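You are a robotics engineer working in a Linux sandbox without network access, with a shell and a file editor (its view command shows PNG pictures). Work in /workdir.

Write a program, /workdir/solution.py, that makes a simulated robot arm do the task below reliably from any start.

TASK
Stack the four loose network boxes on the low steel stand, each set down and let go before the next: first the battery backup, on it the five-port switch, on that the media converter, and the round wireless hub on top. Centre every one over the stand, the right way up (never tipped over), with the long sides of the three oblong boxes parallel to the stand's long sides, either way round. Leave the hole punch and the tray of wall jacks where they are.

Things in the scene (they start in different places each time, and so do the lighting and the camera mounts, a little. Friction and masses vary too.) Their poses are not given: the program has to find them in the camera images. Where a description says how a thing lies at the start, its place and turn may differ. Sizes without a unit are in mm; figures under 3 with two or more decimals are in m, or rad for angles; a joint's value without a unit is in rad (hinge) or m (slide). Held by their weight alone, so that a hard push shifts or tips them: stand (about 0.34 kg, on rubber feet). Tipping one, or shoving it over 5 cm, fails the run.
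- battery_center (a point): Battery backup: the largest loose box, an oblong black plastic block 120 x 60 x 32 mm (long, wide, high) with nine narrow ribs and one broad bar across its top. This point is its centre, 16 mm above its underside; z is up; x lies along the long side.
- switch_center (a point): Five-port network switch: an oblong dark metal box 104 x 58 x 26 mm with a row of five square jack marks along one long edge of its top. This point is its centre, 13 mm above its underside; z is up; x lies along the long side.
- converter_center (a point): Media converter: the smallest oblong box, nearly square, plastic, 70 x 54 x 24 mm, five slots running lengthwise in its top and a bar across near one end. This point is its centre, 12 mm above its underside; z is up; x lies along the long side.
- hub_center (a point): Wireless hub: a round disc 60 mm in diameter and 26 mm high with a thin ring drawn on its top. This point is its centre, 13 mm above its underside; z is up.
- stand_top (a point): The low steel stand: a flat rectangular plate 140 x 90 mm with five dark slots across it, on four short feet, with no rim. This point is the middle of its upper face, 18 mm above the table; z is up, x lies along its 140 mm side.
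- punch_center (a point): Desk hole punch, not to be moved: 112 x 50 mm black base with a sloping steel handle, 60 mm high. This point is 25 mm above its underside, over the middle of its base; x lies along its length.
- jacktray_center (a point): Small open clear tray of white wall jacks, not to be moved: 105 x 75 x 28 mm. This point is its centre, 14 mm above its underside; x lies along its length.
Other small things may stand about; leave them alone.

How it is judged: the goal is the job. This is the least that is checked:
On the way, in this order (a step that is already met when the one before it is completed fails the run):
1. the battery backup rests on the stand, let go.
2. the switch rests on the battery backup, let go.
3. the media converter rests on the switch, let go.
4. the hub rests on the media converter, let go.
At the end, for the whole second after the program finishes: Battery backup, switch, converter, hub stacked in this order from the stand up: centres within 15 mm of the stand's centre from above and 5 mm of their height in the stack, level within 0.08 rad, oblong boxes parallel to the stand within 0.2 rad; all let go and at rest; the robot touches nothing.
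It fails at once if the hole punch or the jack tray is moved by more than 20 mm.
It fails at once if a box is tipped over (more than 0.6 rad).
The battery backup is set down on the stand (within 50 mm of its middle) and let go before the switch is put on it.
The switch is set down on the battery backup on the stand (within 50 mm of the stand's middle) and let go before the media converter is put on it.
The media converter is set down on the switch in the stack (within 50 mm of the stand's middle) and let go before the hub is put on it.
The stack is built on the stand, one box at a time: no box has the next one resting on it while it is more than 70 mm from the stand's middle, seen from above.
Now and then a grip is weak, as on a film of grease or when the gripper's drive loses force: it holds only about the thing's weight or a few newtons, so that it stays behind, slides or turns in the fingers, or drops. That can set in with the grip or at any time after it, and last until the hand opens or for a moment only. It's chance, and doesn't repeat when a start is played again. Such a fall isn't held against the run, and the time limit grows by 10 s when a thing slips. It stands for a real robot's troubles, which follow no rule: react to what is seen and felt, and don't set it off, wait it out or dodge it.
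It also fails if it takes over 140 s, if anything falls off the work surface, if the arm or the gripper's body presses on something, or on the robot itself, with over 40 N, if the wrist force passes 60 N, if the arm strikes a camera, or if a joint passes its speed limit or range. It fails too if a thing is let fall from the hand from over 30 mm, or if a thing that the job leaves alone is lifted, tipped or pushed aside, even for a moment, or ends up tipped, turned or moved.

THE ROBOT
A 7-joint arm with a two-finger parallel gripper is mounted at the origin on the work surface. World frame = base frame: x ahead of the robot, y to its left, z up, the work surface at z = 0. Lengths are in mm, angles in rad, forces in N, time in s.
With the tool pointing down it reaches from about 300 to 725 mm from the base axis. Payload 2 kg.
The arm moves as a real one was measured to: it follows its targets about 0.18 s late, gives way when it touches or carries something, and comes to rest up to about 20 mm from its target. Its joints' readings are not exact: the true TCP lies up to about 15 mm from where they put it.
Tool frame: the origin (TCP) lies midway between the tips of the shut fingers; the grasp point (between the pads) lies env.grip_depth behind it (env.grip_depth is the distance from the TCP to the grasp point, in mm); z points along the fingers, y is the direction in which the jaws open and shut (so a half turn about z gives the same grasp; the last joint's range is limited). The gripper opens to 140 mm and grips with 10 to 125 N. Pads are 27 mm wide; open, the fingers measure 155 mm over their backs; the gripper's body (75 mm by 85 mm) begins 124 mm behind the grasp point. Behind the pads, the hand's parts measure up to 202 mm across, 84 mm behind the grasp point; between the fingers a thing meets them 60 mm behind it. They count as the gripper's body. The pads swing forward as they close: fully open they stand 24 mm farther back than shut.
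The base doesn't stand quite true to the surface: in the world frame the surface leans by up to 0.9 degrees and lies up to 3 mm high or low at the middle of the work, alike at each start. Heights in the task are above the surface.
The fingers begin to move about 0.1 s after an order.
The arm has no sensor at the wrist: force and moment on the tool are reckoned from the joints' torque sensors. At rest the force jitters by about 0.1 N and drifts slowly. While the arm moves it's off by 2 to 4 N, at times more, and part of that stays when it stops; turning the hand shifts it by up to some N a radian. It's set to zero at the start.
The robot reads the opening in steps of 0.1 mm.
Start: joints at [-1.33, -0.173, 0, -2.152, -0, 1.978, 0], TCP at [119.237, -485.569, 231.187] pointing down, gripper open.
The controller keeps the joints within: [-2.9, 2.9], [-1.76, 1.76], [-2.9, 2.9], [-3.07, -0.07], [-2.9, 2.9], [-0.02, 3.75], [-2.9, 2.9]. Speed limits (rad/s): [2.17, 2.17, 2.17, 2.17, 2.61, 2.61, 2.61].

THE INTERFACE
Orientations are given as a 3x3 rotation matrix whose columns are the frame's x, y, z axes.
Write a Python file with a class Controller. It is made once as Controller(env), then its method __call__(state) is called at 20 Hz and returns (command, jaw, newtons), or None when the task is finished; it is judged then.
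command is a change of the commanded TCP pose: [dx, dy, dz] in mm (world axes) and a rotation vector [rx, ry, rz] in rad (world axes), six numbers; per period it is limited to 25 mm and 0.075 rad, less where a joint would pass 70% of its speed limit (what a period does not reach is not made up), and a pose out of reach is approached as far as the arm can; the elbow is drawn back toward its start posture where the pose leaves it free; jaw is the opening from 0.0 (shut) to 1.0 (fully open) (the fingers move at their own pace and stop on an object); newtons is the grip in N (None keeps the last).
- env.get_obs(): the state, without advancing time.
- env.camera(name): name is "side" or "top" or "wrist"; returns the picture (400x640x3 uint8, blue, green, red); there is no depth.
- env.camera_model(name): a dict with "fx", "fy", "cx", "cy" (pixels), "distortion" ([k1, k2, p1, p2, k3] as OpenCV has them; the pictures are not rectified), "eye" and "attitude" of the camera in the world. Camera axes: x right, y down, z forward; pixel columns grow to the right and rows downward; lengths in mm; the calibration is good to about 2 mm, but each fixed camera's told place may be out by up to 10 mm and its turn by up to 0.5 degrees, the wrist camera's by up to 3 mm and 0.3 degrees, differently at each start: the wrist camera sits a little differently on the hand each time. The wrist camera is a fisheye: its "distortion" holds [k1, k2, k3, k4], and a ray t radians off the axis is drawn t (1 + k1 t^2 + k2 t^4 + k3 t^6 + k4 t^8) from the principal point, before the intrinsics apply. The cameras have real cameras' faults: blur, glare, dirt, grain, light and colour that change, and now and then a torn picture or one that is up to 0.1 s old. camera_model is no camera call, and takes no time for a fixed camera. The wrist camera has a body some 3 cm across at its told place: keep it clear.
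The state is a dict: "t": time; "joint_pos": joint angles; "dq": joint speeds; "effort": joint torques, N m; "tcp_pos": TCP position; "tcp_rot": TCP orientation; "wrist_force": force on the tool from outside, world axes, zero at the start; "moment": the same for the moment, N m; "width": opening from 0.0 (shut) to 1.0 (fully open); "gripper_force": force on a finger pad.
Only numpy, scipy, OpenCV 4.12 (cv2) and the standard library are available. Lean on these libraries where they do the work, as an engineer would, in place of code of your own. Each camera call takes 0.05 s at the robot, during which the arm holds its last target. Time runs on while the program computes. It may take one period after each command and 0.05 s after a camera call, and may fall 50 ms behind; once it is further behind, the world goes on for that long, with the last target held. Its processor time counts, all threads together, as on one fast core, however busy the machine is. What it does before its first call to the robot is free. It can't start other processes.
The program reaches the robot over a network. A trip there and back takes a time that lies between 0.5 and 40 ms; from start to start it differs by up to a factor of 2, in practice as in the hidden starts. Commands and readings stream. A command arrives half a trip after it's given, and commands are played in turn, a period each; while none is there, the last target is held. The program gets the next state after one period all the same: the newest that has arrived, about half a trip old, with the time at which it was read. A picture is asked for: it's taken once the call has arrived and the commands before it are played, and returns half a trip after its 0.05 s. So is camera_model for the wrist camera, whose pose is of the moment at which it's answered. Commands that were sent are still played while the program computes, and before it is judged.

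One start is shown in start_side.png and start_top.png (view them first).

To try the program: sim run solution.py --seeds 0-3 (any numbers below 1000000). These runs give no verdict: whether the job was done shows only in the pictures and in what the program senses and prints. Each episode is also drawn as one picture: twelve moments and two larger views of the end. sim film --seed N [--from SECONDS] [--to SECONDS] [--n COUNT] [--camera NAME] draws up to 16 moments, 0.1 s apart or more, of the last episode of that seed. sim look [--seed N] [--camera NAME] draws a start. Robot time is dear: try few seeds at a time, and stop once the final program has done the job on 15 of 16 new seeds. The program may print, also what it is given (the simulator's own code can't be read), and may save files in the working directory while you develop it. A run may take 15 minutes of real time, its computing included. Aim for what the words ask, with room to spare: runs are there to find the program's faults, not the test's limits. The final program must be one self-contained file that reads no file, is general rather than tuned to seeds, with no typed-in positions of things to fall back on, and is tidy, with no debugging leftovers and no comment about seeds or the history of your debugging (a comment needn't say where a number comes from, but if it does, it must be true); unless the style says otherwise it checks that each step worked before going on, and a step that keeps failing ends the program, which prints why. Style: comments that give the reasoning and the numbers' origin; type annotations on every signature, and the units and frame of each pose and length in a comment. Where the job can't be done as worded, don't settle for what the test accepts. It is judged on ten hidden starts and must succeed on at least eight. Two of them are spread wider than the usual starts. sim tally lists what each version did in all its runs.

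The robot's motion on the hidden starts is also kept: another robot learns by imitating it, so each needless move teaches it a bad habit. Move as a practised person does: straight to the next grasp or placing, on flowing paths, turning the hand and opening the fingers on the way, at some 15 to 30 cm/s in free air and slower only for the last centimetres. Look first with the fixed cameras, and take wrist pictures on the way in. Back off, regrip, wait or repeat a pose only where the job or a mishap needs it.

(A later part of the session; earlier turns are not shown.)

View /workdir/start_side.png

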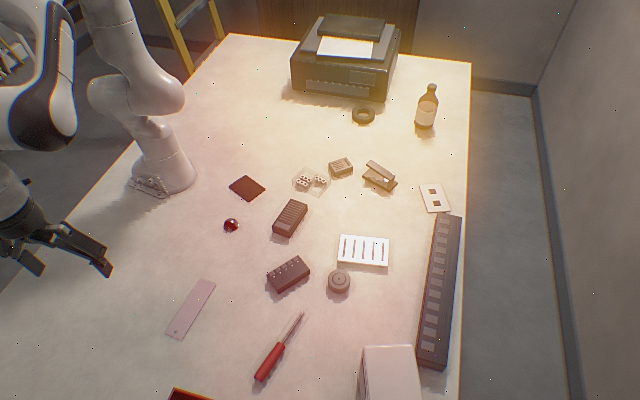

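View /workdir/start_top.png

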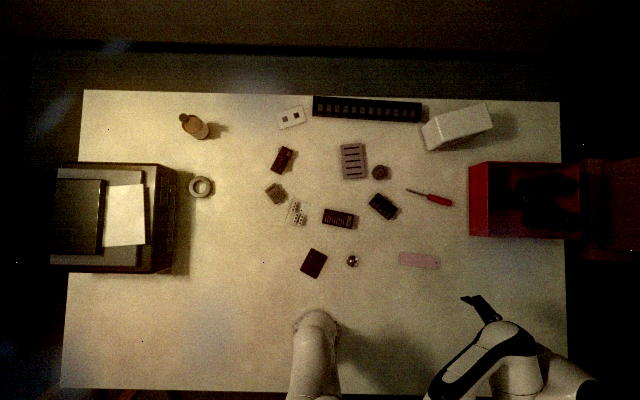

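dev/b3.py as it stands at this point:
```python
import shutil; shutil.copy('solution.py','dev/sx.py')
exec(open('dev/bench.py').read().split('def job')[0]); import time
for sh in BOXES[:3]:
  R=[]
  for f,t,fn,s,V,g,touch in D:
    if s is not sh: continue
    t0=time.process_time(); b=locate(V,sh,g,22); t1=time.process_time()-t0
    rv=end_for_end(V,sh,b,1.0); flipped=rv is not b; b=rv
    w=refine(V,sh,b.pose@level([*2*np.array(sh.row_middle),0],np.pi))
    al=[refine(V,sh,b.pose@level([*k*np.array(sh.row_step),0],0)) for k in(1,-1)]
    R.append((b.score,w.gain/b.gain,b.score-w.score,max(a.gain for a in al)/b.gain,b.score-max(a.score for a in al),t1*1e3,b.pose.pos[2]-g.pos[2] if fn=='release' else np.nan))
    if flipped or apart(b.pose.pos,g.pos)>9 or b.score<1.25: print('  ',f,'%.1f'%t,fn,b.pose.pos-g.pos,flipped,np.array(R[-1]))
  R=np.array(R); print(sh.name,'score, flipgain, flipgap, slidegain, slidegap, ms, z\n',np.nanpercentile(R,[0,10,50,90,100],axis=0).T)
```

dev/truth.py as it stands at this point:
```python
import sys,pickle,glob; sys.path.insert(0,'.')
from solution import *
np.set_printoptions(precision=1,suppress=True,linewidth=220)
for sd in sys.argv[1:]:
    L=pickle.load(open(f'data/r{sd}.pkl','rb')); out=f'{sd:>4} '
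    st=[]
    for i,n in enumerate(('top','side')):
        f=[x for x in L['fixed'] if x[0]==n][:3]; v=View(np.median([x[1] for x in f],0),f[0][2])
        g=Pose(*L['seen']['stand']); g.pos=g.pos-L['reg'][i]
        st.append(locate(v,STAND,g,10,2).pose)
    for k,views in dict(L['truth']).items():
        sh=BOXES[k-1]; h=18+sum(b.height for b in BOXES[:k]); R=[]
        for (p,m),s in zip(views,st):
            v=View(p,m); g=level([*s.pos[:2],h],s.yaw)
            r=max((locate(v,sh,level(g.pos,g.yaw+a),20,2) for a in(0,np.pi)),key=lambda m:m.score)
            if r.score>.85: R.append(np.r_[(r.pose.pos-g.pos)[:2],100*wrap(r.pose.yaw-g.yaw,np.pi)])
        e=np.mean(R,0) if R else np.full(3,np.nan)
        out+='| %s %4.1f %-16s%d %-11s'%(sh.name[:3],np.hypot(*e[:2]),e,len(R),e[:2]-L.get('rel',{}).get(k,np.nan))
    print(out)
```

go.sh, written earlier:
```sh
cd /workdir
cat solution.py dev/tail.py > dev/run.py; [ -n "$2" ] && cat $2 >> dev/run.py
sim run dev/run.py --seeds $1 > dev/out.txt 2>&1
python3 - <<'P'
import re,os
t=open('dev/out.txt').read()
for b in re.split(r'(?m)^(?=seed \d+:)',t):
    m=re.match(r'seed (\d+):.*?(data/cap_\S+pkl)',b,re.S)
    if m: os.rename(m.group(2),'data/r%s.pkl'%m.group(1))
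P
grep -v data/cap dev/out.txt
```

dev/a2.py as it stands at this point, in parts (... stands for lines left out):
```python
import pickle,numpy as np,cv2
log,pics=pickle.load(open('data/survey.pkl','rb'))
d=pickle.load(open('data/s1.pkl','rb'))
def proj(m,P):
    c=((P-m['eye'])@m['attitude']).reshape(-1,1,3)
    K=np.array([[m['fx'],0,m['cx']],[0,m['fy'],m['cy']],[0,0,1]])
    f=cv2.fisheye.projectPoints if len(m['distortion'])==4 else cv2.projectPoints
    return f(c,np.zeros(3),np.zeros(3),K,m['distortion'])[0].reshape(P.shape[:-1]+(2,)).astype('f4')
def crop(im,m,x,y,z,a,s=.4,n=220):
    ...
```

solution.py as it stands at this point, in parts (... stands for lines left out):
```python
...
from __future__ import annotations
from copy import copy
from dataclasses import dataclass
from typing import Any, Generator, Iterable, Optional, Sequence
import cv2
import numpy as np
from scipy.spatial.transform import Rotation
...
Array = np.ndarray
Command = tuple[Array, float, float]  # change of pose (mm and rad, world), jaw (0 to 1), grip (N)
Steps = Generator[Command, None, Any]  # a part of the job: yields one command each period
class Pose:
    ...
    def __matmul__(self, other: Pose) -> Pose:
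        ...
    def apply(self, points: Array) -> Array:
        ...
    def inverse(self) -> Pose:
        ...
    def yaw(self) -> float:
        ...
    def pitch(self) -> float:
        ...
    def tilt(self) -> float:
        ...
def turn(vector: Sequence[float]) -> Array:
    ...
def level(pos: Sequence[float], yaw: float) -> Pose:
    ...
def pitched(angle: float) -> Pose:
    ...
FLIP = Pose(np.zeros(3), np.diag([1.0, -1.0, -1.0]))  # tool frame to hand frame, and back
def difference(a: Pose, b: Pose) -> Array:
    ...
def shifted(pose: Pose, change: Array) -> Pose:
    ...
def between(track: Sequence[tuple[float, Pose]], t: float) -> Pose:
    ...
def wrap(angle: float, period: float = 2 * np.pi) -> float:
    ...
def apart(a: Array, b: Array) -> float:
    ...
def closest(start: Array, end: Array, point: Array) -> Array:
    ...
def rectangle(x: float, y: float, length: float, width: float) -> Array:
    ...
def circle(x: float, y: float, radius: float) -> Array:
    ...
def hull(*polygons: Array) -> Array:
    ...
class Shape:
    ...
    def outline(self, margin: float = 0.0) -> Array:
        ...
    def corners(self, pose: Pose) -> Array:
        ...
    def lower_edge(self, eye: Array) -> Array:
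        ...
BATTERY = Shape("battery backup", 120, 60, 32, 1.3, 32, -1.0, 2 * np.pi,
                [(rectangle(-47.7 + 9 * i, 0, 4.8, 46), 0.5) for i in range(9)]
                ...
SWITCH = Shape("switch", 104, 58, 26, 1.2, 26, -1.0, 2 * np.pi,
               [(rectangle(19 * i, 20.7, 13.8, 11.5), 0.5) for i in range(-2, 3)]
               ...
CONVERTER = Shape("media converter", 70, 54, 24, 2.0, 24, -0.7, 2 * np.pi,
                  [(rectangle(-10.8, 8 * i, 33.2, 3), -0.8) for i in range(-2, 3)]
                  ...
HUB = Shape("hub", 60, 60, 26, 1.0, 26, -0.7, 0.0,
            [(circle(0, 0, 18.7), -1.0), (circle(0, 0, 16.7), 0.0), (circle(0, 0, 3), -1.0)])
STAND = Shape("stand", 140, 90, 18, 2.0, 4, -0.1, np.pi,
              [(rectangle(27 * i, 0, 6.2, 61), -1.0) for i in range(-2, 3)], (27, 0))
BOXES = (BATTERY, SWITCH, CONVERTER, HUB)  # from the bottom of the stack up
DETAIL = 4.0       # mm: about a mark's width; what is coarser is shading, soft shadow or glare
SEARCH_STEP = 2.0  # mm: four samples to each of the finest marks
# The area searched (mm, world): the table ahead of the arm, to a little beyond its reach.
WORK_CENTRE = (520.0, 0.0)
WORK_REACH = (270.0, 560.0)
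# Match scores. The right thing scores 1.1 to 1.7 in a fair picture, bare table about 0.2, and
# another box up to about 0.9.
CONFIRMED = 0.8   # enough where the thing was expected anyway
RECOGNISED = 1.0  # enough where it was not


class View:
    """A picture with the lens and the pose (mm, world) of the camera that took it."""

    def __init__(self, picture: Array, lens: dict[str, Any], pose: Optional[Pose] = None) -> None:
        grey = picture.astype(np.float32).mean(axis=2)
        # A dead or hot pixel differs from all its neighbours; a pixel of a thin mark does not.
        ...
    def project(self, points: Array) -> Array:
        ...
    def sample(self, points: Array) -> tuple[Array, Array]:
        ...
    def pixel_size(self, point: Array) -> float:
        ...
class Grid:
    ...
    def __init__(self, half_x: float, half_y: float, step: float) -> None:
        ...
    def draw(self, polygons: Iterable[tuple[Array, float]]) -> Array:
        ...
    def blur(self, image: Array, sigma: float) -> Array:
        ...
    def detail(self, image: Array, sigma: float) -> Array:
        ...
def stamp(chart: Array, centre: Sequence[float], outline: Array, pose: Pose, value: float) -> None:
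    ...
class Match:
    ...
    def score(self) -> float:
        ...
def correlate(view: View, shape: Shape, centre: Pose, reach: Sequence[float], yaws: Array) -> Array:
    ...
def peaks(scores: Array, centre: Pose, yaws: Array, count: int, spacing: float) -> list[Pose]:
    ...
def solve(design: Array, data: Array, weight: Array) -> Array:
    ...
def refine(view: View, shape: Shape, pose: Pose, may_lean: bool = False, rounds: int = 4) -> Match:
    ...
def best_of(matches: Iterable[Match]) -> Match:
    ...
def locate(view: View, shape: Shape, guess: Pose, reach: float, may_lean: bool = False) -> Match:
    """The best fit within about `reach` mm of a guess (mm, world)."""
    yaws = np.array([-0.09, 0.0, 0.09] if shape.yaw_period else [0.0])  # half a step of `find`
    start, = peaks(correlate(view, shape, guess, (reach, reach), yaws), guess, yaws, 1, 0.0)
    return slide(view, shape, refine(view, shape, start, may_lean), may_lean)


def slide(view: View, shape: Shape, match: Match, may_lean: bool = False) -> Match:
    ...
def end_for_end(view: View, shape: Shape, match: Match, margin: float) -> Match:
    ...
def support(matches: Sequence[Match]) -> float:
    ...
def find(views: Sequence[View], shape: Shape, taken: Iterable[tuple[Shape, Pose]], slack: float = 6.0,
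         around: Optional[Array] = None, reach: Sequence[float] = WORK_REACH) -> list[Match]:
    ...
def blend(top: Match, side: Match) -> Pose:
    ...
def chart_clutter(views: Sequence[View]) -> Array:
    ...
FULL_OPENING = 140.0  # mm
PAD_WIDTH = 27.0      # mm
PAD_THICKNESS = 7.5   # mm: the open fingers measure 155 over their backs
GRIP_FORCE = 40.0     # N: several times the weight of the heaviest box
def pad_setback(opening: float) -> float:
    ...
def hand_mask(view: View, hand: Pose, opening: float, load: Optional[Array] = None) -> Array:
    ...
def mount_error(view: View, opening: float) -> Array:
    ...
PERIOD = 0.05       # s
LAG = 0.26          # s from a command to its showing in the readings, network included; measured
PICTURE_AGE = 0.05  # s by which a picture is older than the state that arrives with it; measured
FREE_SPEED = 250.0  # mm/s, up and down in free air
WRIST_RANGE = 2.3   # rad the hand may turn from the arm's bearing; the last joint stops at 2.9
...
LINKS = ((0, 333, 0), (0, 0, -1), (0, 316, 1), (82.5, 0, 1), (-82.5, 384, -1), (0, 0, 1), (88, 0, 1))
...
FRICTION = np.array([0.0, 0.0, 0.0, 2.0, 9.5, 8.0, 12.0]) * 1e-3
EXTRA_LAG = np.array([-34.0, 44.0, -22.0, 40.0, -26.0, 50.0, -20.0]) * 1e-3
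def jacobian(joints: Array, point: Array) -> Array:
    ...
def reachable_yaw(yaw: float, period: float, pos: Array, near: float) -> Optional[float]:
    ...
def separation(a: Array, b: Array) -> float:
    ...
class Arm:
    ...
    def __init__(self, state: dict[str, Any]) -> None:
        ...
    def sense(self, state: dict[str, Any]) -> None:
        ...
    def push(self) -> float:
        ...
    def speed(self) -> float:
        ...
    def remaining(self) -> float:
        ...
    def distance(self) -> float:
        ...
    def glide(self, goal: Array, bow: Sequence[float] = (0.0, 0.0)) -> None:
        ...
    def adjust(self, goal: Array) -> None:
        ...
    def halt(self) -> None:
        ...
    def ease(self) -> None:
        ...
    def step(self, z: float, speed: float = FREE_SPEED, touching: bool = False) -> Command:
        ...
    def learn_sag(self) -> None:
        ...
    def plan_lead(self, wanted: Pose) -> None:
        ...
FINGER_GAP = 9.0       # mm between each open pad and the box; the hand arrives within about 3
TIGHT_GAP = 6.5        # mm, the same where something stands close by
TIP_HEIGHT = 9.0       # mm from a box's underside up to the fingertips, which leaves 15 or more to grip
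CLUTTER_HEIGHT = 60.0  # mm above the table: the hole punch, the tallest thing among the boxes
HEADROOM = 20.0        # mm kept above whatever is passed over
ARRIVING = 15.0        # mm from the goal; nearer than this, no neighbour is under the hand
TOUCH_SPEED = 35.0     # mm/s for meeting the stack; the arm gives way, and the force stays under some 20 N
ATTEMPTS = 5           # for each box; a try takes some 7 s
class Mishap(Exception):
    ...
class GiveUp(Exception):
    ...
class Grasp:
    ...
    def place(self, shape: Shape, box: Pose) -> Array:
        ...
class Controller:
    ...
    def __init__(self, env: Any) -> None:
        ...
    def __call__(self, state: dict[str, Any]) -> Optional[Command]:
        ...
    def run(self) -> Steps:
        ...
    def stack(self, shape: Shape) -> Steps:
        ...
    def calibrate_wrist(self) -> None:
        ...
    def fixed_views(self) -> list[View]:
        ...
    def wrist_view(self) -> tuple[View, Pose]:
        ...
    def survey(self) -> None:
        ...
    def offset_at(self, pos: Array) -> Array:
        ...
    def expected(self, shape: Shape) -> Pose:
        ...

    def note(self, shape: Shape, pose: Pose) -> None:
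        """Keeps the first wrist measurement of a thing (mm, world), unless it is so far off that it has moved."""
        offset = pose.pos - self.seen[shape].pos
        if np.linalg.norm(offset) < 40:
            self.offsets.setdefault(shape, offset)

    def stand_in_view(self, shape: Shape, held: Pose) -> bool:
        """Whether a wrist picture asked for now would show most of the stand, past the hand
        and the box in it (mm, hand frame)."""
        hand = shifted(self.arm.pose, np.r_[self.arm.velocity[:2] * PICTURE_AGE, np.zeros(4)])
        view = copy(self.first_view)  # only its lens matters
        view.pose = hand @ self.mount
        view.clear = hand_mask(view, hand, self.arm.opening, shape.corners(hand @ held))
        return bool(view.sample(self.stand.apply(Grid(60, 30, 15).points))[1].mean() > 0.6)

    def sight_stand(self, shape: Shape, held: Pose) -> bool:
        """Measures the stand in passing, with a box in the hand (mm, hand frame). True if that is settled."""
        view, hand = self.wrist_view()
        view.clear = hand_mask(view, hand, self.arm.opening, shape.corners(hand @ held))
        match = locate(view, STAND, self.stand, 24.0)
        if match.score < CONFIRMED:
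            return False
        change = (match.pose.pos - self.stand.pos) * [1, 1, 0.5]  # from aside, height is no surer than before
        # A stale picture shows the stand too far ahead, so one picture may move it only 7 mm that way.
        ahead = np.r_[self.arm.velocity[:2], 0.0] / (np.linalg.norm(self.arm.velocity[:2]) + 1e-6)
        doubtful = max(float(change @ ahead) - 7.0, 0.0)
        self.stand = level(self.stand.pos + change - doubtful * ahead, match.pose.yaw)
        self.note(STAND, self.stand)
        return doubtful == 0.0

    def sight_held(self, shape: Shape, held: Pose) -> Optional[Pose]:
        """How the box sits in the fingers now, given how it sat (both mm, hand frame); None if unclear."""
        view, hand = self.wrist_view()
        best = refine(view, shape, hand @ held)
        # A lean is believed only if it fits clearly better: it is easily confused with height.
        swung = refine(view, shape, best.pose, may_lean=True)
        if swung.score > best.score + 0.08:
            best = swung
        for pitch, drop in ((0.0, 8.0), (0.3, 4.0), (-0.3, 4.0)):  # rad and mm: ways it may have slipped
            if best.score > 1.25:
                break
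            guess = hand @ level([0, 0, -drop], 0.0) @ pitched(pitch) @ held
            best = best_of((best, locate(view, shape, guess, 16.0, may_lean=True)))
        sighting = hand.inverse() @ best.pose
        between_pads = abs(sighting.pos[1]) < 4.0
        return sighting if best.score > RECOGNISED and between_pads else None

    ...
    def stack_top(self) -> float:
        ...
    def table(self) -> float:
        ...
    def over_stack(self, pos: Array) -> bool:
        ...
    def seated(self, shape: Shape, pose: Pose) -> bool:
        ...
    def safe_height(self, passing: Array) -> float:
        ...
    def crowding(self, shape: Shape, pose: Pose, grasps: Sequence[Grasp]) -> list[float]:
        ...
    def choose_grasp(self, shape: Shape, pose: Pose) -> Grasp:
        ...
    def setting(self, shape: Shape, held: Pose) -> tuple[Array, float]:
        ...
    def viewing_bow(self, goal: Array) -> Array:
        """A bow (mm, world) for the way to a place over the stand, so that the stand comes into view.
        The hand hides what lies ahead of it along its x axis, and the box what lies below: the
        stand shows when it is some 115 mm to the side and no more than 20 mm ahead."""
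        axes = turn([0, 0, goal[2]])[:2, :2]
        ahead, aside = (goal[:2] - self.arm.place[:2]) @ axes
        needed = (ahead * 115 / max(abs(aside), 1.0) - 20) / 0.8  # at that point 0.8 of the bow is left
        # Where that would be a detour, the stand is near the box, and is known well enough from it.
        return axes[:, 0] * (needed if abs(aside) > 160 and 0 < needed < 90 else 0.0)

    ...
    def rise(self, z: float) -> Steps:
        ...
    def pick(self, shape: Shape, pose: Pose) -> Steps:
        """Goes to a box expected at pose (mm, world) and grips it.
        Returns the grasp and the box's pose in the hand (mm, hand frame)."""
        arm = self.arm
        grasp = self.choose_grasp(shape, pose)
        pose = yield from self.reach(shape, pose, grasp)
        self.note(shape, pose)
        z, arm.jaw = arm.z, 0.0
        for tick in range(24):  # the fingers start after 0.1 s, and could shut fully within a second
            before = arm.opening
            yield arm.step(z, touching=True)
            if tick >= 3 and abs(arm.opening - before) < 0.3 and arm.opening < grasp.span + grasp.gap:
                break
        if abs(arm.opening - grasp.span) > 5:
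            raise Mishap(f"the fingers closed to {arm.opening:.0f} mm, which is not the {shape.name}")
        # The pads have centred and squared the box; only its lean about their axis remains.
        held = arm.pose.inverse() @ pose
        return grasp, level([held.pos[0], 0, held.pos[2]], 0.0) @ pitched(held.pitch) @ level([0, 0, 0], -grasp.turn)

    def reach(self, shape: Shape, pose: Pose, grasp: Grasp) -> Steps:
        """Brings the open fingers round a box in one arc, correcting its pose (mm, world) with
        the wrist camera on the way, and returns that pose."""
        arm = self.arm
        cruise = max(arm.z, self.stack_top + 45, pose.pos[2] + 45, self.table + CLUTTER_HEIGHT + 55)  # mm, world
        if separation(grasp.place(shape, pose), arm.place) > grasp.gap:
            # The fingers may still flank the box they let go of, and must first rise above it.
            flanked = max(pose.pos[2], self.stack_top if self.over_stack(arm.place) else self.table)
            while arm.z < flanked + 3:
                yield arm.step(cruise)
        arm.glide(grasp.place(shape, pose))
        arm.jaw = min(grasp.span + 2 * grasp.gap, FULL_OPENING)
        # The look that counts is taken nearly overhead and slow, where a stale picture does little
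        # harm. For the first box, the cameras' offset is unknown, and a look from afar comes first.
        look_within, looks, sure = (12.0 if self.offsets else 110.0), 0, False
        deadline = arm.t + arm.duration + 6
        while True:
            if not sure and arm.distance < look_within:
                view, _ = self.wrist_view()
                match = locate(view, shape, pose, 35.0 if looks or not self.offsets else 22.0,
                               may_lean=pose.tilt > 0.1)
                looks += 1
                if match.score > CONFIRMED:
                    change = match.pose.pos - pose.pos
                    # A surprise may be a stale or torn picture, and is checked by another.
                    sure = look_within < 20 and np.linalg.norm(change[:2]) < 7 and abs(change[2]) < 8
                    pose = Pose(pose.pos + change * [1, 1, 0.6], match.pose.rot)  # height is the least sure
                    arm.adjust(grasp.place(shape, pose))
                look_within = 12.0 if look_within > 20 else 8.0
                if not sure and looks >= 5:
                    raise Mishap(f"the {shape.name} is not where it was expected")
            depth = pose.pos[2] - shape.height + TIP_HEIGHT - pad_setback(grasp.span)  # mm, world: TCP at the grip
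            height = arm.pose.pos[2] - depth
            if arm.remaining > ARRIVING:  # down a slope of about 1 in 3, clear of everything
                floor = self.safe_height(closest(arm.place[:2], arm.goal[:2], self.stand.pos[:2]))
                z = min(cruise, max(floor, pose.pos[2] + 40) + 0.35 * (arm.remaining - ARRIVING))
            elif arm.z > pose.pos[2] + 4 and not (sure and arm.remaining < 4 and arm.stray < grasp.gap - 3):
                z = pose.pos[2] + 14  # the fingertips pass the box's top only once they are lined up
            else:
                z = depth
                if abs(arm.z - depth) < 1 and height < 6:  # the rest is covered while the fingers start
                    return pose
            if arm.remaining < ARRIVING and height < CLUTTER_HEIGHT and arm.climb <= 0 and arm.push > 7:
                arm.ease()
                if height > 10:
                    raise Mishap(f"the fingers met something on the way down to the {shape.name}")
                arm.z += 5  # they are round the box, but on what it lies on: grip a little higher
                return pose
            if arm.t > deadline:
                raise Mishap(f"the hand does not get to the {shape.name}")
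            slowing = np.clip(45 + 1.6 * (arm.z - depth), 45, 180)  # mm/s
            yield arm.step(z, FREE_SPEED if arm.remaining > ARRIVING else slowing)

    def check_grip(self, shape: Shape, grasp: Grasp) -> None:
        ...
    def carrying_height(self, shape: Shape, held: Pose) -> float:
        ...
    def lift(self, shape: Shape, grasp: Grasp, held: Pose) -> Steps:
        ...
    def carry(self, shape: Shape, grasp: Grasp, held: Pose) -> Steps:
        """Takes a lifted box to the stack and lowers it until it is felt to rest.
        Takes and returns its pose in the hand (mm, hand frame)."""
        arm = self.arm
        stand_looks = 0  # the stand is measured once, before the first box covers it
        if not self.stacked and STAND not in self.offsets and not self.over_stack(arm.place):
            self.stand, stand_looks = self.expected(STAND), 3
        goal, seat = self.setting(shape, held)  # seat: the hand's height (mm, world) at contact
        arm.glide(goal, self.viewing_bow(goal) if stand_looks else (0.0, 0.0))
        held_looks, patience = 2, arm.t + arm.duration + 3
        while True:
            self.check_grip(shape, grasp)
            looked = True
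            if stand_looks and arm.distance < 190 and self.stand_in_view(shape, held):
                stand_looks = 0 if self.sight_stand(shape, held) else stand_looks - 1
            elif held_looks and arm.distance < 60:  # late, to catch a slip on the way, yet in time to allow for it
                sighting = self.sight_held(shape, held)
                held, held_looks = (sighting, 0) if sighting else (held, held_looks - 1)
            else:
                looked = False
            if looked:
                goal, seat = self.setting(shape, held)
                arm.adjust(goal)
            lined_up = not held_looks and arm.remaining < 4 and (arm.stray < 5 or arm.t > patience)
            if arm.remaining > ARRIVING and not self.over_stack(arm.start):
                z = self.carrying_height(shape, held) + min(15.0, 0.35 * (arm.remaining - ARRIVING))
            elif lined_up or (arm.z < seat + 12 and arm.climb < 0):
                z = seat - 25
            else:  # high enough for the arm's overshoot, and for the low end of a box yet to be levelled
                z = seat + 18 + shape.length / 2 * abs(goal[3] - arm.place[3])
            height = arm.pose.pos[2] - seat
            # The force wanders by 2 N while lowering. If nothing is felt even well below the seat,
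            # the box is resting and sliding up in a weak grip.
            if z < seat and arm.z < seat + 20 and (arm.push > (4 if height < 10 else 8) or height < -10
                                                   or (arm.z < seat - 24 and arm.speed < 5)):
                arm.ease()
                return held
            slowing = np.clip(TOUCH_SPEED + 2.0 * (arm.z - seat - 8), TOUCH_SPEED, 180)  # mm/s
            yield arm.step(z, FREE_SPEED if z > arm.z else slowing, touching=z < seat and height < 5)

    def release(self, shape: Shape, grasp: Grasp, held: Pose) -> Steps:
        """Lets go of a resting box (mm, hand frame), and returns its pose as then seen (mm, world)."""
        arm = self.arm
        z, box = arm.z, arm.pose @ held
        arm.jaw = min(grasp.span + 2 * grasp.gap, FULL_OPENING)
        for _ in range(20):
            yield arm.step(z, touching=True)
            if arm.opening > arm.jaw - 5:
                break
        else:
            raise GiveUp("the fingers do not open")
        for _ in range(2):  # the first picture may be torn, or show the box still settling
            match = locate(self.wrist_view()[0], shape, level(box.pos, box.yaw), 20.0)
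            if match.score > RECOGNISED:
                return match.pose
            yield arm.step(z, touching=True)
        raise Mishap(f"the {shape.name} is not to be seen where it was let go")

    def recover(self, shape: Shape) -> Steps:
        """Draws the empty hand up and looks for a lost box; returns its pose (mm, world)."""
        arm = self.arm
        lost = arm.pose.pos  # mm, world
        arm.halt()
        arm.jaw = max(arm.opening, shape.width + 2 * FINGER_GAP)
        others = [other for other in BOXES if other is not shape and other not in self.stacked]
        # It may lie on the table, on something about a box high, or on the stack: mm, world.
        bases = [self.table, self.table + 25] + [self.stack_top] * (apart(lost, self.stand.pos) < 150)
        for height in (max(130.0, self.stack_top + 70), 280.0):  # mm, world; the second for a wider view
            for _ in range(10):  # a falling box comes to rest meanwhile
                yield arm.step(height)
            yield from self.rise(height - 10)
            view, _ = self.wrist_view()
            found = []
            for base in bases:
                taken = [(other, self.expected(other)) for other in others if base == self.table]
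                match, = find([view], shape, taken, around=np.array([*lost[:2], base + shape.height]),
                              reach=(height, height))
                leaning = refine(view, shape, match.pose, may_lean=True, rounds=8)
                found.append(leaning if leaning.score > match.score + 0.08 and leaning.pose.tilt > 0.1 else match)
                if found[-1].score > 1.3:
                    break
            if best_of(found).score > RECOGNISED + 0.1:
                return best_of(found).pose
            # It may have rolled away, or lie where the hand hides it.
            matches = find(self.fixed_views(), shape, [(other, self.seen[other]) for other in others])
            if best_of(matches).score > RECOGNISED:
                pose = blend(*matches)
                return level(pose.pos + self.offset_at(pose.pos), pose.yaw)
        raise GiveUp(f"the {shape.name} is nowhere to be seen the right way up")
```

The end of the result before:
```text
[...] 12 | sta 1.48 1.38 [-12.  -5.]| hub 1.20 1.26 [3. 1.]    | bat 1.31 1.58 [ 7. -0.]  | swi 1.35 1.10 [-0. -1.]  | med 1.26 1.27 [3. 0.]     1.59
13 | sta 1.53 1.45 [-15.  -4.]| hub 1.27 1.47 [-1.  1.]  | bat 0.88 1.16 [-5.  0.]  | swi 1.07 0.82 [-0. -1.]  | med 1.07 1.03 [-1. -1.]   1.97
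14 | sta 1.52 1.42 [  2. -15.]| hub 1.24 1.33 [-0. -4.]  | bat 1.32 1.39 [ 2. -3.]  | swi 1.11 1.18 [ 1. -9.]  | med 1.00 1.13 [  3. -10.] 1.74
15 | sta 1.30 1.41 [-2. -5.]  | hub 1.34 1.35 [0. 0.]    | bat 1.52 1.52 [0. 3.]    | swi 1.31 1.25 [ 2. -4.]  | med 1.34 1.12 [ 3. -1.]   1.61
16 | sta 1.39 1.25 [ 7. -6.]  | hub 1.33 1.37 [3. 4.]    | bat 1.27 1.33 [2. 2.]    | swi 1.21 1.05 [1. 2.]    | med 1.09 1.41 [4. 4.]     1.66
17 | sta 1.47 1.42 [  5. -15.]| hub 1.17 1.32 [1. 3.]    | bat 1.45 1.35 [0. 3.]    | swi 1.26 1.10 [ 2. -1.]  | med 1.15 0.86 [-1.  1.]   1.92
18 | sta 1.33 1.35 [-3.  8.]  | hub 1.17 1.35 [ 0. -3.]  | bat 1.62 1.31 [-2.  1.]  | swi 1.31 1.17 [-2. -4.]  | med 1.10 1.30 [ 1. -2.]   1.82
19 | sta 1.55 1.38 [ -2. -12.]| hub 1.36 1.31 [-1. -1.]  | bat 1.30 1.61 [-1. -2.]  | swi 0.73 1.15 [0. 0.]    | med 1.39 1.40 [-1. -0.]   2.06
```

```bash
cd /workdir; python3 - <<'E'
s=open('solution.py').read()
s=s.replace('''    start, = peaks(correlate(view, shape, guess, (reach, reach), yaws), guess, yaws, 1, 0.0)
    return slide(view, shape, refine(view, shape, start, may_lean), may_lean)
''','''    starts = peaks(correlate(view, shape, guess, (reach, reach), yaws), guess, yaws, 3, 8.0)
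    matches = []
    # Other boxes' edges can mislead the correlation in a wrist view, so there the guess itself
    # and the runners-up are tried as well, until one fits beyond doubt.
    for start in [starts[0], guess, *starts[1:]] if view.fisheye else starts[:1]:
        matches.append(refine(view, shape, start, may_lean))
        if matches[-1].score > CLEAR:
            break
    return slide(view, shape, best_of(matches), may_lean)
''')
s=s.replace("RECOGNISED = 1.0  # enough where it was not\n","RECOGNISED = 1.0  # enough where it was not\nCLEAR = 1.3       # so good that no other place needs trying\n")
s=s.replace("if best.score > 1.25:","if best.score > CLEAR:").replace("if found[-1].score > 1.3:","if found[-1].score > CLEAR:")
s=s.replace('''                looks += 1
                if match.score > CONFIRMED:''','''                match = end_for_end(view, shape, match, 1.1)  # the fixed cameras can get this wrong
                looks += 1
                if match.score > CONFIRMED:''')
s=s.replace('''        return grasp, level([held.pos[0], 0, held.pos[2]], 0.0) @ pitched(held.pitch) @ level([0, 0, 0], -grasp.turn)''','''        square = level([0, 0, 0], held.yaw - wrap(held.yaw, np.pi / 2))
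        return grasp, level([held.pos[0], 0, held.pos[2]], 0.0) @ pitched(held.pitch) @ square''')
s=s.replace('''        offset = pose.pos - self.seen[shape].pos
        if np.linalg.norm(offset) < 40:''','''        seen = self.seen[shape]
        offset = pose.pos - seen.pos
        if abs(wrap(pose.yaw - seen.yaw)) > np.pi / 2:  # seen end for end, by its outline or by its row of marks
            offset = min(offset, pose.pos - seen.apply(np.r_[2 * np.array(shape.row_middle), 0]), key=np.linalg.norm)
        if np.linalg.norm(offset) < 40:''')
s=s.replace('''                return match.pose
            yield arm.step(z, touching=True)''','''                match.pose.pos[2] = (match.pose.pos[2] + box.pos[2]) / 2  # touch tells its height as well as sight
                return match.pose
            yield arm.step(z, touching=True)''')
open('solution.py','w').write(s)
E
OMP_NUM_THREADS=1 python3 dev/b3.py | grep -v r1.pkl
cat > dev/t11.py <<'E'
import sys,pickle; sys.path.insert(0,'.')
from solution import *
d=pickle.load(open('data/s1.pkl','rb')); m=d['wrist_m']; st=d['st']
M=FLIP@Pose(st['tcp_pos'],st['tcp_rot']).inverse()@Pose(m['eye'],m['attitude']); V=View(d['wrist'][0],m,M)
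for z in(95,125):
  H=level([0,0,z],0); V.pose=H@M; V.clear=hand_mask(V,H,58,BATTERY.corners(H@level([0,0,25],0)))
  print('dy  ',*['%4d'%y for y in range(-300,301,30)])
  for x in range(120,-121,-30): print('%4d'%x,*['%4d'%(100*V.sample(level([x,y,18],0).apply(Grid(60,30,15).points))[1].mean()) for y in range(-300,301,30)])
E
python3 dev/t11.py
```

```text
   data/r4.pkl 6.0 pick [11.28  3.7  -2.68] False [ 1.77  0.64  0.33  0.33  1.01 35.6    nan]
battery backup score, flipgain, flipgap, slidegain, slidegap, ms, z
 [[ 1.51  1.54  1.66  1.75  1.77]
 [ 0.59  0.63  0.73  0.81  0.91]
 [-0.01  0.02  0.16  0.33  0.65]
 [ 0.33  0.37  0.47  0.61  0.66]
 [ 0.4   0.49  0.67  0.83  1.01]
 [33.21 33.8  39.89 46.31 96.47]
 [-5.29 -2.52  2.82  3.67  3.67]]
switch score, flipgain, flipgap, slidegain, slidegap, ms, z
 [[ 0.31  1.4   1.53  1.61  1.68]
 [ 0.27  0.38  0.49  0.64  1.85]
 [-1.21  1.08  1.25  1.35  1.36]
 [ 0.37  0.41  0.47  0.62  0.69]
 [ 0.07  0.29  0.42  0.51  0.55]
 [28.46 29.9  32.47 36.39 69.14]
 [-5.4  -2.62 -0.63  2.46  2.85]]
   data/r3.pkl 17.1 pick [6.59 6.93 6.06] False [ 1.52  0.61  0.55  0.53  0.38 52.35   nan]
   data/r9.pkl 27.4 reach [-21.1   -2.54   7.17] True [ 1.6   0.67  0.42  0.44  0.51 52.16   nan]
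   data/r9.pkl 28.2 reach [-5.01 -0.28  4.96] False [ 0.87  0.41  0.61  1.02  0.05 46.89   nan]
media converter score, flipgain, flipgap, slidegain, slidegap, ms, z
 [[ 0.87  1.35  1.52  1.6   1.66]
 [ 0.35  0.4   0.53  0.75  0.85]
 [ 0.19  0.3   0.55  0.8   1.27]
 [ 0.44  0.53  0.62  0.7   1.02]
 [ 0.05  0.26  0.35  0.43  0.51]
 [21.63 22.14 25.74 46.36 52.35]
 [-9.75 -8.01  2.74  5.64 12.17]]
dy   -300 -270 -240 -210 -180 -150 -120  -90  -60  -30    0   30   60   90  120  150  180  210  240  270  300
 120   60   48   31   15    4    0    0   11   15   15    2    0    0    0    8   31   64   88  100  100  100
  90   82   71   53   37   22   11    8   17   17   15    2    2    4   11   26   53   82   97  100  100  100
  60   97   91   75   60   44   33   31   35   22   11    0    8   20   33   48   73   93  100  100  100  100
  30  100  100   93   82   66   55   53   53   31   11    0   17   37   55   71   88  100  100  100  100  100
   0  100  100  100   97   88   77   75   71   44   20   11   33   57   77   88   97  100  100  100  100  100
 -30  100  100  100  100  100   97   97   93   66   42   33   55   80   97  100  100  100  100  100  100  100
 -60  100  100  100  100  100  100  100  100   82   64   55   73   91  100  100  100  100  100  100  100  100
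 -90  100  100  100  100  100  100  100  100   91   82   77   86   95  100  100  100  100  100  100  100  100
-120  100  100  100  100  100  100  100  100  100  100  100  100  100  100  100  100  100  100  100  100  100
dy   -300 -270 -240 -210 -180 -150 -120  -90  -60  -30    0   30   60   90  120  150  180  210  240  270  300
 120   60   44   28   13    2    0    0   15   20    8    2    0    0    0    8   31   62   84   95  100  100
  90   82   66   51   35   20   13   11   17   17    6    2    2    6   11   24   51   82   97  100  100  100
  60   97   88   73   57   42   35   33   28   15    0    0    8   22   33   46   71   93  100  100  100  100
  30  100  100   93   80   64   57   55   42   20    0    0   17   40   55   68   86  100  100  100  100  100
   0  100  100  100   95   86   80   77   62   35   11   11   33   60   77   86   95  100  100  100  100  100
 -30  100  100  100  100  100  100  100   84   57   33   33   55   82  100  100  100  100  100  100  100  100
 -60  100  100  100  100  100  100  100   91   73   55   55   73   91  100  100  100  100  100  100  100  100
 -90  100  100  100  100  100  100  100   95   86   77   77   86   95  100  100  100  100  100  100  100  100
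-120  100  100  100  100  100  100  100  100  100  100  100  100  100  100  100  100  100  100  100  100  100
```

```bash
cd /workdir; python3 - <<'E'
s=open('solution.py').read()
a=s.index("    def stand_in_view("); b=s.index("    def sight_stand(")
s=s[:a]+'''    def stand_in_view(self, hand: Pose, shape: Shape, held: Pose) -> bool:
        """Whether most of the stand shows past the hand (mm, world) and the box in it (mm, hand frame)."""
        view = copy(self.first_view)  # only its lens matters
        view.pose = hand @ self.mount
        view.clear = hand_mask(view, hand, self.arm.opening, shape.corners(hand @ held))
        return bool(view.sample(self.stand.apply(Grid(60, 30, 15).points))[1].mean() > 0.6)

    def time_to_sight_stand(self, shape: Shape, held: Pose) -> bool:
        """The nearer the better: at 170 mm, or from up to 300 mm if the hand or its box (mm, hand
        frame) is about to hide the stand. The reference shows where the hand will soon be."""
        arm = self.arm
        return (arm.distance < 300 and self.stand_in_view(arm.pose, shape, held)
                and (arm.distance < 170 or not self.stand_in_view(arm.wanted, shape, held)))

'''+s[b:]
s=s.replace("if stand_looks and arm.distance < 190 and self.stand_in_view(shape, held):","if stand_looks and self.time_to_sight_stand(shape, held):")
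s=s.replace("no more than 20 mm ahead","no more than 10 mm ahead").replace("1.0) - 20) / 0.8","1.0) - 10) / 0.8")
open('solution.py','w').write(s)
E
sed -i 's/^TRUTH=1/TRUTH=2/' dev/tail.py; bash dev/go.sh 9,20-24 | cut -c1-150;  python3 dev/truth.py 9 20 21 22 23 24
```

```text
seed 9: ran (34.94 s, 1.65 s of it while the program computed)
  peaks (forces smoothed over 0.04 s; joint_speed as a share of its limit): {'wrist_N': 10.64, 'joint_speed': 0.59}
  printed:
      6.2 reach bat d= [ 0.8 -4.9  4.4] yaw 0.02 tilt [ 0. -0.] fit 0.66 0.95 seen 1.00 v [-53. 201. -87.] 35ms
      6.9 reach bat d= [0.8 2.6 0.1] yaw 0.00 tilt [-0. -0.] fit 0.80 0.97 seen 0.95 v [ -27.   52. -115.] 34ms
      == gripped: track [ 0.3 -0.5] w 58.2 held [-0.4  0.  24.2] gap 9.0 shift 0.0
      11.5 held (array([-0.5,  0.1,  0.3]), 0.01) 36ms
      13.2 release bat d= [ 1.6 -0.3 -0.9] yaw 0.01 tilt [0. 0.] fit 0.63 0.91 seen 0.85 v [17. -9. 15.] 51ms
      == placed: push 29 track [1.1 0. ] box-target [ 2.7 -0.4  3.2]
      14.7 reach swi d= [-2.2 -6.5  3.8] yaw 0.02 tilt [ 0. -0.] fit 0.61 0.94 seen 1.00 v [ -48.  101. -130.] 36ms
      == gripped: track [-0.1 -1.7] w 55.8 held [-0.8  0.  16.3] gap 9.0 shift 0.0
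      17.4 held (array([0.2, 0.1, 1.3]), 0.0) 32ms
      18.5 release swi d= [ 2.1 -0.4 -2. ] yaw -0.02 tilt [ 0. -0.] fit 0.55 0.90 seen 0.90 v [ 20. -10.  19.] 27ms
      == placed: push 9 track [-2.4  3.3] box-target [-0.2  2.7  2.4]
      19.9 reach med d= [-3.3 -5.  -0.1] yaw 0.01 tilt [-0. -0.] fit 0.56 0.98 seen 1.00 v [-107.  -29. -161.] 28ms
      == gripped: track [ 0.2 -0.6] w 51.8 held [ 0.1  0.  12.5] gap 9.0 shift 0.0
      22.4 held (array([1.5, 0. , 2.9]), -0.0) 22ms
      23.8 release med d= [ 0.5 -0.1 -0.5] yaw -0.00 tilt [-0.  0.] fit 0.40 0.89 seen 0.93 v [12. -7. 12.] 51ms
      == placed: push 6 track [-2.   2.2] box-target [-1.5  2.  -0.1]
      26.5 reach hub d= [0.6 1.4 1. ] yaw -0.00 tilt [-0.  0.] fit 0.45 0.94 seen 1.00 v [ -34.   71. -130.] 7ms
      == gripped: track [ 0.3 -0.9] w 57.2 held [-0.7  0.  16. ] gap 9.0 shift 0.0
      30.4 held (array([-0.1, -0.1, -0.4]), 0.0) 34ms
      31.5 release hub d= [0.9 0.2 0.1] yaw 0.00 tilt [-0.  0.] fit 0.55 0.97 seen 1.00 v [16.  3. 11.] 7ms
      == placed: push 10 track [-5.6  2.4] box-target [-4.6  2.5  0.9]
    All four boxes are stacked.
    t 32.025 {'bat': array([ 1.6, -2.3,  2.7]), 'swi': array([-0.6, -8.8,  5. ]), 'med': array([ -3.6, -13. ,   4.6]), 'hub': array([ 0.8, -4.5,  4.4]
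seed 20: ran (32.28 s, 1.51 s of it while the program computed)
  peaks (forces smoothed over 0.04 s; joint_speed as a share of its limit): {'wrist_N': 10.46, 'joint_speed': 0.56}
  printed:
      5.7 reach bat d= [7.  8.7 2. ] yaw 0.01 tilt [-0. -0.] fit 0.74 0.94 seen 0.19 v [100. 171. -87.] 62ms
      6.5 reach bat d= [0.8 0.1 1.3] yaw 0.00 tilt [-0. -0.] fit 0.77 0.96 seen 0.94 v [  12.   63. -109.] 51ms
      == gripped: track [-0.  -0.8] w 58.2 held [ 0.5  0.  23.1] gap 9.0 shift 0.0
      8.6 sight_stand sta d= [ 0.1 -2.7  0.2] yaw 0.01 tilt [-0.  0.] fit 0.66 0.96 seen 1.00 v [-208.  -25.    1.] 59ms
      9.2 held (array([1.2, 1. , 2.5]), -0.01) 47ms
      10.7 release bat d= [ 1.3  0.6 -0. ] yaw -0.00 tilt [ 0. -0.] fit 0.67 0.92 seen 0.81 v [3. 1. 5.] 31ms
      == placed: push 22 track [0.2 0.2] box-target [1.5 0.7 2.9]
      13.0 reach swi d= [-3.9 -2.7  1.4] yaw 0.02 tilt [ 0. -0.] fit 0.64 0.93 seen 0.97 v [  11.  -75. -152.] 47ms
      == gripped: track [2.2 0.1] w 55.9 held [-1.8  0.  17.1] gap 9.0 shift 0.0
      16.5 held (array([0.6, 0.6, 2.4]), -0.0) 46ms
      17.7 release swi d= [ 1.   0.4 -0.9] yaw 0.00 tilt [-0. -0.] fit 0.48 0.90 seen 0.87 v [-0.  1.  0.] 35ms
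      == placed: push 9 track [-0.2 -1.4] box-target [ 0.8 -1.   0.1]
      19.7 reach med d= [-0.8  1.8  2.4] yaw 0.02 tilt [-0. -0.] fit 0.55 0.98 seen 1.00 v [  -4.  -51. -152.] 28ms
      == gripped: track [-0.5 -0.3] w 51.7 held [ 0.5  0.  12.9] gap 9.0 shift 0.0
      22.5 held (array([ 0.4,  0.7, -3.2]), -0.0) 23ms
      23.8 release med d= [ 1.2  1.1 -0.7] yaw -0.01 tilt [-0. -0.] fit 0.42 0.88 seen 0.93 v [-0.  1.  0.] 20ms
      == placed: push 5 track [ 0.9 -0.5] box-target [2.2 0.6 1.1]
      25.3 reach hub d= [ 0.4 -0.7 -1.6] yaw 0.00 tilt [ 0. -0.] fit 0.52 0.85 seen 1.00 v [  36.  -72. -183.] 15ms
      == gripped: track [0.4 0.2] w 57.3 held [-0.3  0.  16.1] gap 9.0 shift 0.0
      28.2 held (array([0.1, 0.6, 1.9]), -0.0) 24ms
      29.4 release hub d= [0.3 0.1 0. ] yaw -0.00 tilt [-0. -0.] fit 0.47 0.85 seen 0.97 v [0. 0. 1.] 7ms
      == placed: push 5 track [-1.4 -0.9] box-target [-1.1 -0.9 -0.6]
    All four boxes are stacked.
    t 29.9667 {'bat': array([7.8, 8.9, 2. ]), 'sta': array([8. , 6.2, 2.1]), 'swi': array([4. , 4.8, 2.9]), 'med': array([6.3, 8.3, 3.7]), 'hub': arra
seed 21: ran (31.07 s, 1.3 s of it while the program computed)
  peaks (forces smoothed over 0.04 s; joint_speed as a share of its limit): {'wrist_N': 12.15, 'joint_speed': 0.59}
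  printed:
      4.9 reach bat d= [ 0.6 -6.3  3.5] yaw 0.01 tilt [ 0. -0.] fit 0.69 0.92 seen 0.85 v [161. 135. -94.] 35ms
      5.6 reach bat d= [1.6 0.1 0.9] yaw 0.00 tilt [ 0. -0.] fit 0.70 0.94 seen 0.89 v [  25.   52. -114.] 39ms
      == gripped: track [ 0.7 -0.3] w 58.2 held [-0.5  0.  24.1] gap 9.0 shift 0.0
      7.8 sight_stand sta d= [-3.8 -5.6  2.1] yaw 0.04 tilt [0. 0.] fit 0.39 0.85 seen 1.00 v [-317.   88.  -25.] 143ms
      8.3 held (array([-0.7,  0.3,  1.8]), 0.01) 33ms
      9.9 release bat d= [ 0.6 -0.  -1.3] yaw 0.01 tilt [-0.  0.] fit 0.69 0.95 seen 0.84 v [ 5. -1.  5.] 40ms
      == placed: push 6 track [0.6 0.2] box-target [1.1 0.1 0.5]
      11.7 reach swi d= [-0.8  0.2  2.4] yaw 0.01 tilt [-0.  0.] fit 0.33 0.59 seen 0.99 v [  34.  -47. -133.] 80ms
      == gripped: track [ 2.3 -0.3] w 55.8 held [-0.9  0.  16.7] gap 9.0 shift 0.0
      14.4 held (array([ 1.6,  0.1, -0.7]), -0.0) 30ms
      15.9 release swi d= [1.4 0.7 1.1] yaw 0.01 tilt [0. 0.] fit 0.46 0.91 seen 0.87 v [-0.  1.  0.] 31ms
      == placed: push 22 track [-0.6  0.2] box-target [ 0.7  1.  -0.4]
      17.3 reach med d= [ 1.7  4.2 -0.1] yaw 0.04 tilt [-0.  0.] fit 0.45 0.97 seen 0.98 v [  11.   76. -198.] 23ms
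      == gripped: track [0.4 0.2] w 51.8 held [-0.4  0.  16.7] gap 9.0 shift 0.0
      20.0 held (array([1.6, 0.6, 1.9]), -0.0) 24ms
      21.2 release med d= [ 0.7 -0.2 -1. ] yaw -0.00 tilt [-0. -0.] fit 0.44 0.98 seen 0.91 v [ 0. -3.  0.] 23ms
      == placed: push 10 track [-1.   0.2] box-target [-0.4  0.   0.9]
      23.2 reach hub d= [ 1.2  3.9 -1.1] yaw -0.00 tilt [0. 0.] fit 0.45 0.93 seen 0.98 v [ -19.   96. -131.] 8ms
      == gripped: track [-0.5  0.7] w 57.3 held [ 0.6  0.  16.4] gap 9.0 shift 0.0
      26.5 held (array([0.9, 0.4, 1.5]), -0.0) 21ms
      27.8 release hub d= [ 0.5  0.3 -0. ] yaw 0.00 tilt [-0.  0.] fit 0.42 0.95 seen 0.97 v [ 1. -2.  1.] 11ms
      == placed: push 16 track [-1.7 -0.3] box-target [-1.2 -0.1 -0.4]
    All four boxes are stacked.
    t 28.375 {'bat': array([ 2.2, -6.2,  2.7]), 'sta': array([ -1.6, -11.8,   3.7]), 'swi': array([-0. , -8. ,  4.5]), 'med': array([ 1.3, -5.5,  3.6]
seed 22: ran (31.42 s, 2.15 s of it while the program computed)
  peaks (forces smoothed over 0.04 s; joint_speed as a share of its limit): {'wrist_N': 9.26, 'joint_speed': 0.57}
  printed:
      4.2 reach bat d= [ 3.6 -5.5  7.6] yaw 0.01 tilt [ 0. -0.] fit 0.57 0.94 seen 0.25 v [ 215.  136. -118.] 63ms
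      4.9 reach bat d= [ 3.1  0.7 -2.7] yaw 0.02 tilt [0. 0.] fit 0.66 0.88 seen 0.95 v [  98.   65. -127.] 35ms
      == gripped: track [ 0.7 -0.2] w 58.3 held [-0.6  0.  25.1] gap 9.0 shift 0.0
      7.5 held (array([1.6, 0.3, 1.5]), -0.0) 34ms
      8.9 release bat d= [ 1.6 -0.7  0.1] yaw 0.00 tilt [0. 0.] fit 0.60 0.92 seen 0.83 v [17. -9. 17.] 35ms
      == placed: push 28 track [-0.5 -1. ] box-target [ 1.2 -1.5  0.6]
      10.6 reach swi d= [ 2.2  1.2 -1.4] yaw 0.02 tilt [0. 0.] fit 0.43 0.86 seen 0.97 v [  -4.  102. -132.] 74ms
      == gripped: track [-0.3 -0.4] w 55.9 held [ 0.3  0.  16.1] gap 9.0 shift 0.0
      13.4 held (array([ 1.6,  0.3, -0.3]), -0.0) 39ms
      14.9 release swi d= [ 1.1 -0.2  0.7] yaw 0.00 tilt [0. 0.] fit 0.46 0.88 seen 0.87 v [ 5. -2.  5.] 32ms
      == placed: push 16 track [0.1 0.2] box-target [ 1.3  0.1 -0. ]
      16.1 reach med d= [ 0.7 -0.8 -1.3] yaw 0.03 tilt [-0. -0.] fit 0.49 0.96 seen 1.00 v [ -83.   55. -161.] 23ms
      == gripped: track [0.4 0.7] w 51.8 held [-0.5  0.  12.3] gap 6.5 shift 0.0
      18.5 held (array([1.2, 0.3, 2.6]), 0.0) 25ms
      19.6 release med d= [ 0.3 -0.1 -0.6] yaw 0.00 tilt [-0.  0.] fit 0.39 0.94 seen 0.90 v [-0.  0. -1.] 19ms
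      == placed: push 4 track [-2.   0.7] box-target [-1.8  0.7  1.1]
      22.6 reach hub d= [ 2.6  2.5 -2.9] yaw 0.00 tilt [-0.  0.] fit 0.48 0.91 seen 0.99 v [ -19.   85. -103.] 7ms
      == gripped: track [-0.5  0. ] w 57.4 held [ 0.5  0.  15. ] gap 9.0 shift 0.0
      26.9 held (array([1.6, 0.2, 1.5]), 0.0) 21ms
      28.0 release hub d= [ 1.4  0.4 -0.4] yaw 0.00 tilt [-0.  0.] fit 0.32 0.90 seen 0.99 v [20.  2. 18.] 28ms
      == placed: push 5 track [-5.3  2.7] box-target [-3.6  3.   0.1]
    All four boxes are stacked.
    t 28.5583 {'bat': array([ 6.8, -4.9,  2.9]), 'swi': array([ 9. , -3.7,  2.1]), 'med': array([ 8.1, -5.3,  1.9]), 'hub': array([11. , -1.9,  0.4])}
seed 23: ran (36.88 s, 4.17 s of it while the program computed)
  peaks (forces smoothed over 0.04 s; joint_speed as a share of its limit): {'wrist_N': 9.45, 'joint_speed': 0.57}
  printed:
      3.9 reach bat d= [6.9 2.4 6.1] yaw 0.01 tilt [0. 0.] fit 0.57 0.86 seen 1.00 v [ 211.  173. -106.] 43ms
      4.6 reach bat d= [ 0.8 -0.1  4.5] yaw 0.00 tilt [-0. -0.] fit 0.73 0.91 seen 0.96 v [  77.   89. -128.] 36ms
      == gripped: track [0.4 0.3] w 58.1 held [ 0.4  0.  23.2] gap 9.0 shift 0.0
      6.5 sight_stand sta d= [-1.6  3.6 -2.8] yaw 0.03 tilt [-0. -0.] fit 0.59 0.94 seen 1.00 v [41. 30. 71.] 63ms
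      7.9 held (array([-0.4, -0.6,  1.8]), 0.0) 43ms
      9.5 release bat d= [ 1.4  0.1 -2.1] yaw 0.00 tilt [0. 0.] fit 0.68 0.95 seen 0.86 v [ 28. -11.  21.] 48ms
      == placed: push 10 track [-0.4  0.9] box-target [1.1 0.9 2.5]
      11.6 reach swi d= [ 2.5 -1.   0.1] yaw 0.02 tilt [-0.  0.] fit 0.50 0.92 seen 0.99 v [  5.  61. -79.] 32ms
      == gripped: track [-0.1 -0.5] w 55.6 held [-0.5  0.  14.9] gap 9.0 shift 0.0
      14.6 sight_held swi d= [-1.4 -0.9  7.7] yaw -0.02 tilt [0.2 3.8] fit 0.36 0.80 seen 0.75 v [  11. -136.    8.] 59ms
      14.6 sight_held swi d= [-7.9  0.9  6.6] yaw -0.06 tilt [14.   0.5] fit 0.18 0.56 seen 0.78 v [  11. -136.    8.] 64ms
      14.6 sight_held swi d= [-15.1   2.9   4. ] yaw -0.02 tilt [-0.8  1.7] fit 0.15 0.68 seen 0.82 v [  11. -136.    8.] 64ms
      14.6 held (array([-1.2, -1.1,  1.4]), 0.0) 220ms
      16.0 release swi d= [ 1.9  1.8 -3. ] yaw 0.02 tilt [-0. -0.] fit 0.17 0.72 seen 0.91 v [17. -0. 13.] 67ms
      16.2 release swi d= [ 1.5  1.7 -2.5] yaw 0.02 tilt [-0. -0.] fit 0.17 0.73 seen 0.92 v [ 6. -1.  5.] 67ms
    16.3 s: the switch is not to be seen where it was let go.
      found [ 585.1 -148.7   85.3] -2.93
      22.4 reach med d= [ 1.5  1.4 -2.5] yaw 0.02 tilt [-0.  0.] fit 0.45 0.92 seen 0.99 v [ -14.   69. -135.] 23ms
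      == gripped: track [ 0.3 -1.7] w 51.5 held [ 0.4  0.  12. ] gap 9.0 shift 0.0
      25.9 held (array([ 1.7, -0.8,  2.3]), 0.0) 33ms
      27.3 release med d= [ 1.   0.  -0.9] yaw -0.00 tilt [-0. -0.] fit 0.49 0.95 seen 0.94 v [6. 2. 4.] 24ms
      == placed: push 6 track [ 0.4 -0.2] box-target [ 1.3 -0.1 -0.8]
      29.1 reach hub d= [ 1.3 -1.4 -1.9] yaw -0.00 tilt [-0.  0.] fit 0.52 0.93 seen 1.00 v [   6.  101. -130.] 12ms
      == gripped: track [ 0.2 -0.2] w 57.1 held [-0.2  0.  14.6] gap 9.0 shift 0.0
      32.2 held (array([ 0.6, -1. ,  2.7]), 0.0) 35ms
      33.4 release hub d= [ 1.2  0.2 -1.7] yaw -0.00 tilt [-0.  0.] fit 0.46 0.95 seen 0.99 v [ 1.  0. -0.] 16ms
      == placed: push 19 track [-1.2 -0.6] box-target [ 0.1 -0.3 -1.2]
    All four boxes are stacked.
    t 33.9667 {'bat': array([7.8, 2.3, 6.4]), 'sta': array([6.1, 5.9, 5. ]), 'swi': array([9.1, 4. , 5.4]), 'med': array([9.7, 5.6, 4. ]), 'hub': arra
seed 24: ran (19.57 s, 4.39 s of it while the program computed)
  peaks (forces smoothed over 0.04 s; joint_speed as a share of its limit): {'wrist_N': 9.49, 'joint_speed': 0.66}
  printed:
      4.5 reach bat d= [  2.7 -12.4   9. ] yaw 0.01 tilt [-0. -0.] fit 0.48 0.91 seen 0.37 v [ 224.   85. -112.] 71ms
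      5.2 reach bat d= [ 4.3 -0.3 -3.5] yaw 0.01 tilt [0. 0.] fit 0.70 0.93 seen 0.94 v [  52.   25. -122.] 39ms
      == gripped: track [-0.1 -0.9] w 58.4 held [ 0.4  0.  25.1] gap 6.5 shift 0.0
      7.4 sight_stand sta d= [-4.2 -1.1  2.3] yaw -0.00 tilt [0. 0.] fit 0.63 0.94 seen 1.00 v [-293.   81.   -5.] 52ms
      7.8 held (array([0.9, 0.4, 1.5]), -0.0) 35ms
      9.3 release bat d= [ 1.2 -0.5  0.5] yaw -0.00 tilt [0. 0.] fit 0.70 0.95 seen 0.74 v [ 4. -3.  7.] 68ms
      == placed: push 6 track [-0.1 -0.2] box-target [ 1.2 -0.6 -0. ]
      11.2 reach swi d= [ 5.3  3.5 12.3] yaw 0.01 tilt [0. 0.] fit 0.23 0.15 seen 0.94 v [-26. 145. -81.] 84ms
      11.4 reach swi d= [1.9 6.5 8.1] yaw 0.01 tilt [0. 0.] fit 0.40 0.07 seen 0.95 v [  9. -61. -55.] 80ms
      11.8 reach swi d= [ 1.3  5.4 10.8] yaw 0.01 tilt [0. 0.] fit 0.37 0.16 seen 0.88 v [-25.  22. -43.] 91ms
      12.0 reach swi d= [-3.2 -2.7 12.8] yaw 0.03 tilt [0. 0.] fit 0.27 0.17 seen 0.92 v [ -9.  -6. -10.] 91ms
      12.2 reach swi d= [-0.1  6.3  2.3] yaw 0.00 tilt [ 0. -0.] fit 0.39 -0.03 seen 0.87 v [ 0.  0. -2.] 95ms
    12.2 s: the switch is not where it was expected.
    Stopped: the switch is nowhere to be seen the right way up.
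    t 15.6417 {'bat': array([  7.1, -12.7,   3.3]), 'sta': array([  2.9, -13.7,   4.5])}
seed 9 drawn, picture: /workdir/pics/film_44_9.png
seed 20 drawn, picture: /workdir/pics/film_44_20.png
seed 21 drawn, picture: /workdir/pics/film_44_21.png
seed 22 drawn, picture: /workdir/pics/film_44_22.png
seed 23 drawn, picture: /workdir/pics/film_44_23.png
seed 24 drawn, picture: /workdir/pics/film_44_24.png
6 run
   9 | bat  9.8 [ 6.5  7.4 -1.5]2 [3.7 7.9]  | swi 11.0 [ 4.8 10.   0.8]1 [4.9 7.3]  | med 11.3 [ 3.3 10.8  2.1]1 [4.8 8.8]  | hub  8.5 [0.8 8.5 0. ]   1 [5.4 5.9]  
  20 | bat  6.2 [ 3.8 -4.9  0.7]1 [ 2.3 -5.6]| swi  nan [nan nan nan]   0 [nan nan]  | med  5.9 [ 4.  -4.4  0.8]1 [ 1.8 -5. ]| hub  nan [nan nan nan]   0 [nan nan]  
  21 | bat  7.1 [-0.6 -7.1  3.9]1 [-1.8 -7.2]| swi  6.6 [-0.8 -6.5  2.5]1 [-1.4 -7.5]| med  7.7 [-1.2 -7.6  2. ]1 [-0.9 -7.6]| hub  7.9 [-1.9 -7.7  0. ]1 [-0.7 -7.6]
  22 | bat  2.8 [ 1.2 -2.5 -2.1]2 [-0. -1.]  | swi  2.1 [ 2.1 -0.6 -3.6]1 [ 0.8 -0.7]| med  1.2 [-1.2 -0.3 -6.6]1 [ 0.6 -1. ]| hub  4.1 [-3.   2.8  0. ]2 [ 0.6 -0.2]
  23 | bat  5.4 [-0.2  5.4  0.4]2 [-1.2  4.5]| swi  4.3 [-1.9  3.9  3.3]1 [nan nan]  | med  4.7 [ 0.1  4.7 -0.2]2 [-1.2  4.8]| hub  4.4 [-0.3  4.4  0. ]1 [-0.3  4.7]
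  24 | bat  6.2 [-2.6 -5.6 -3. ]1 [-3.8 -5. ]
```

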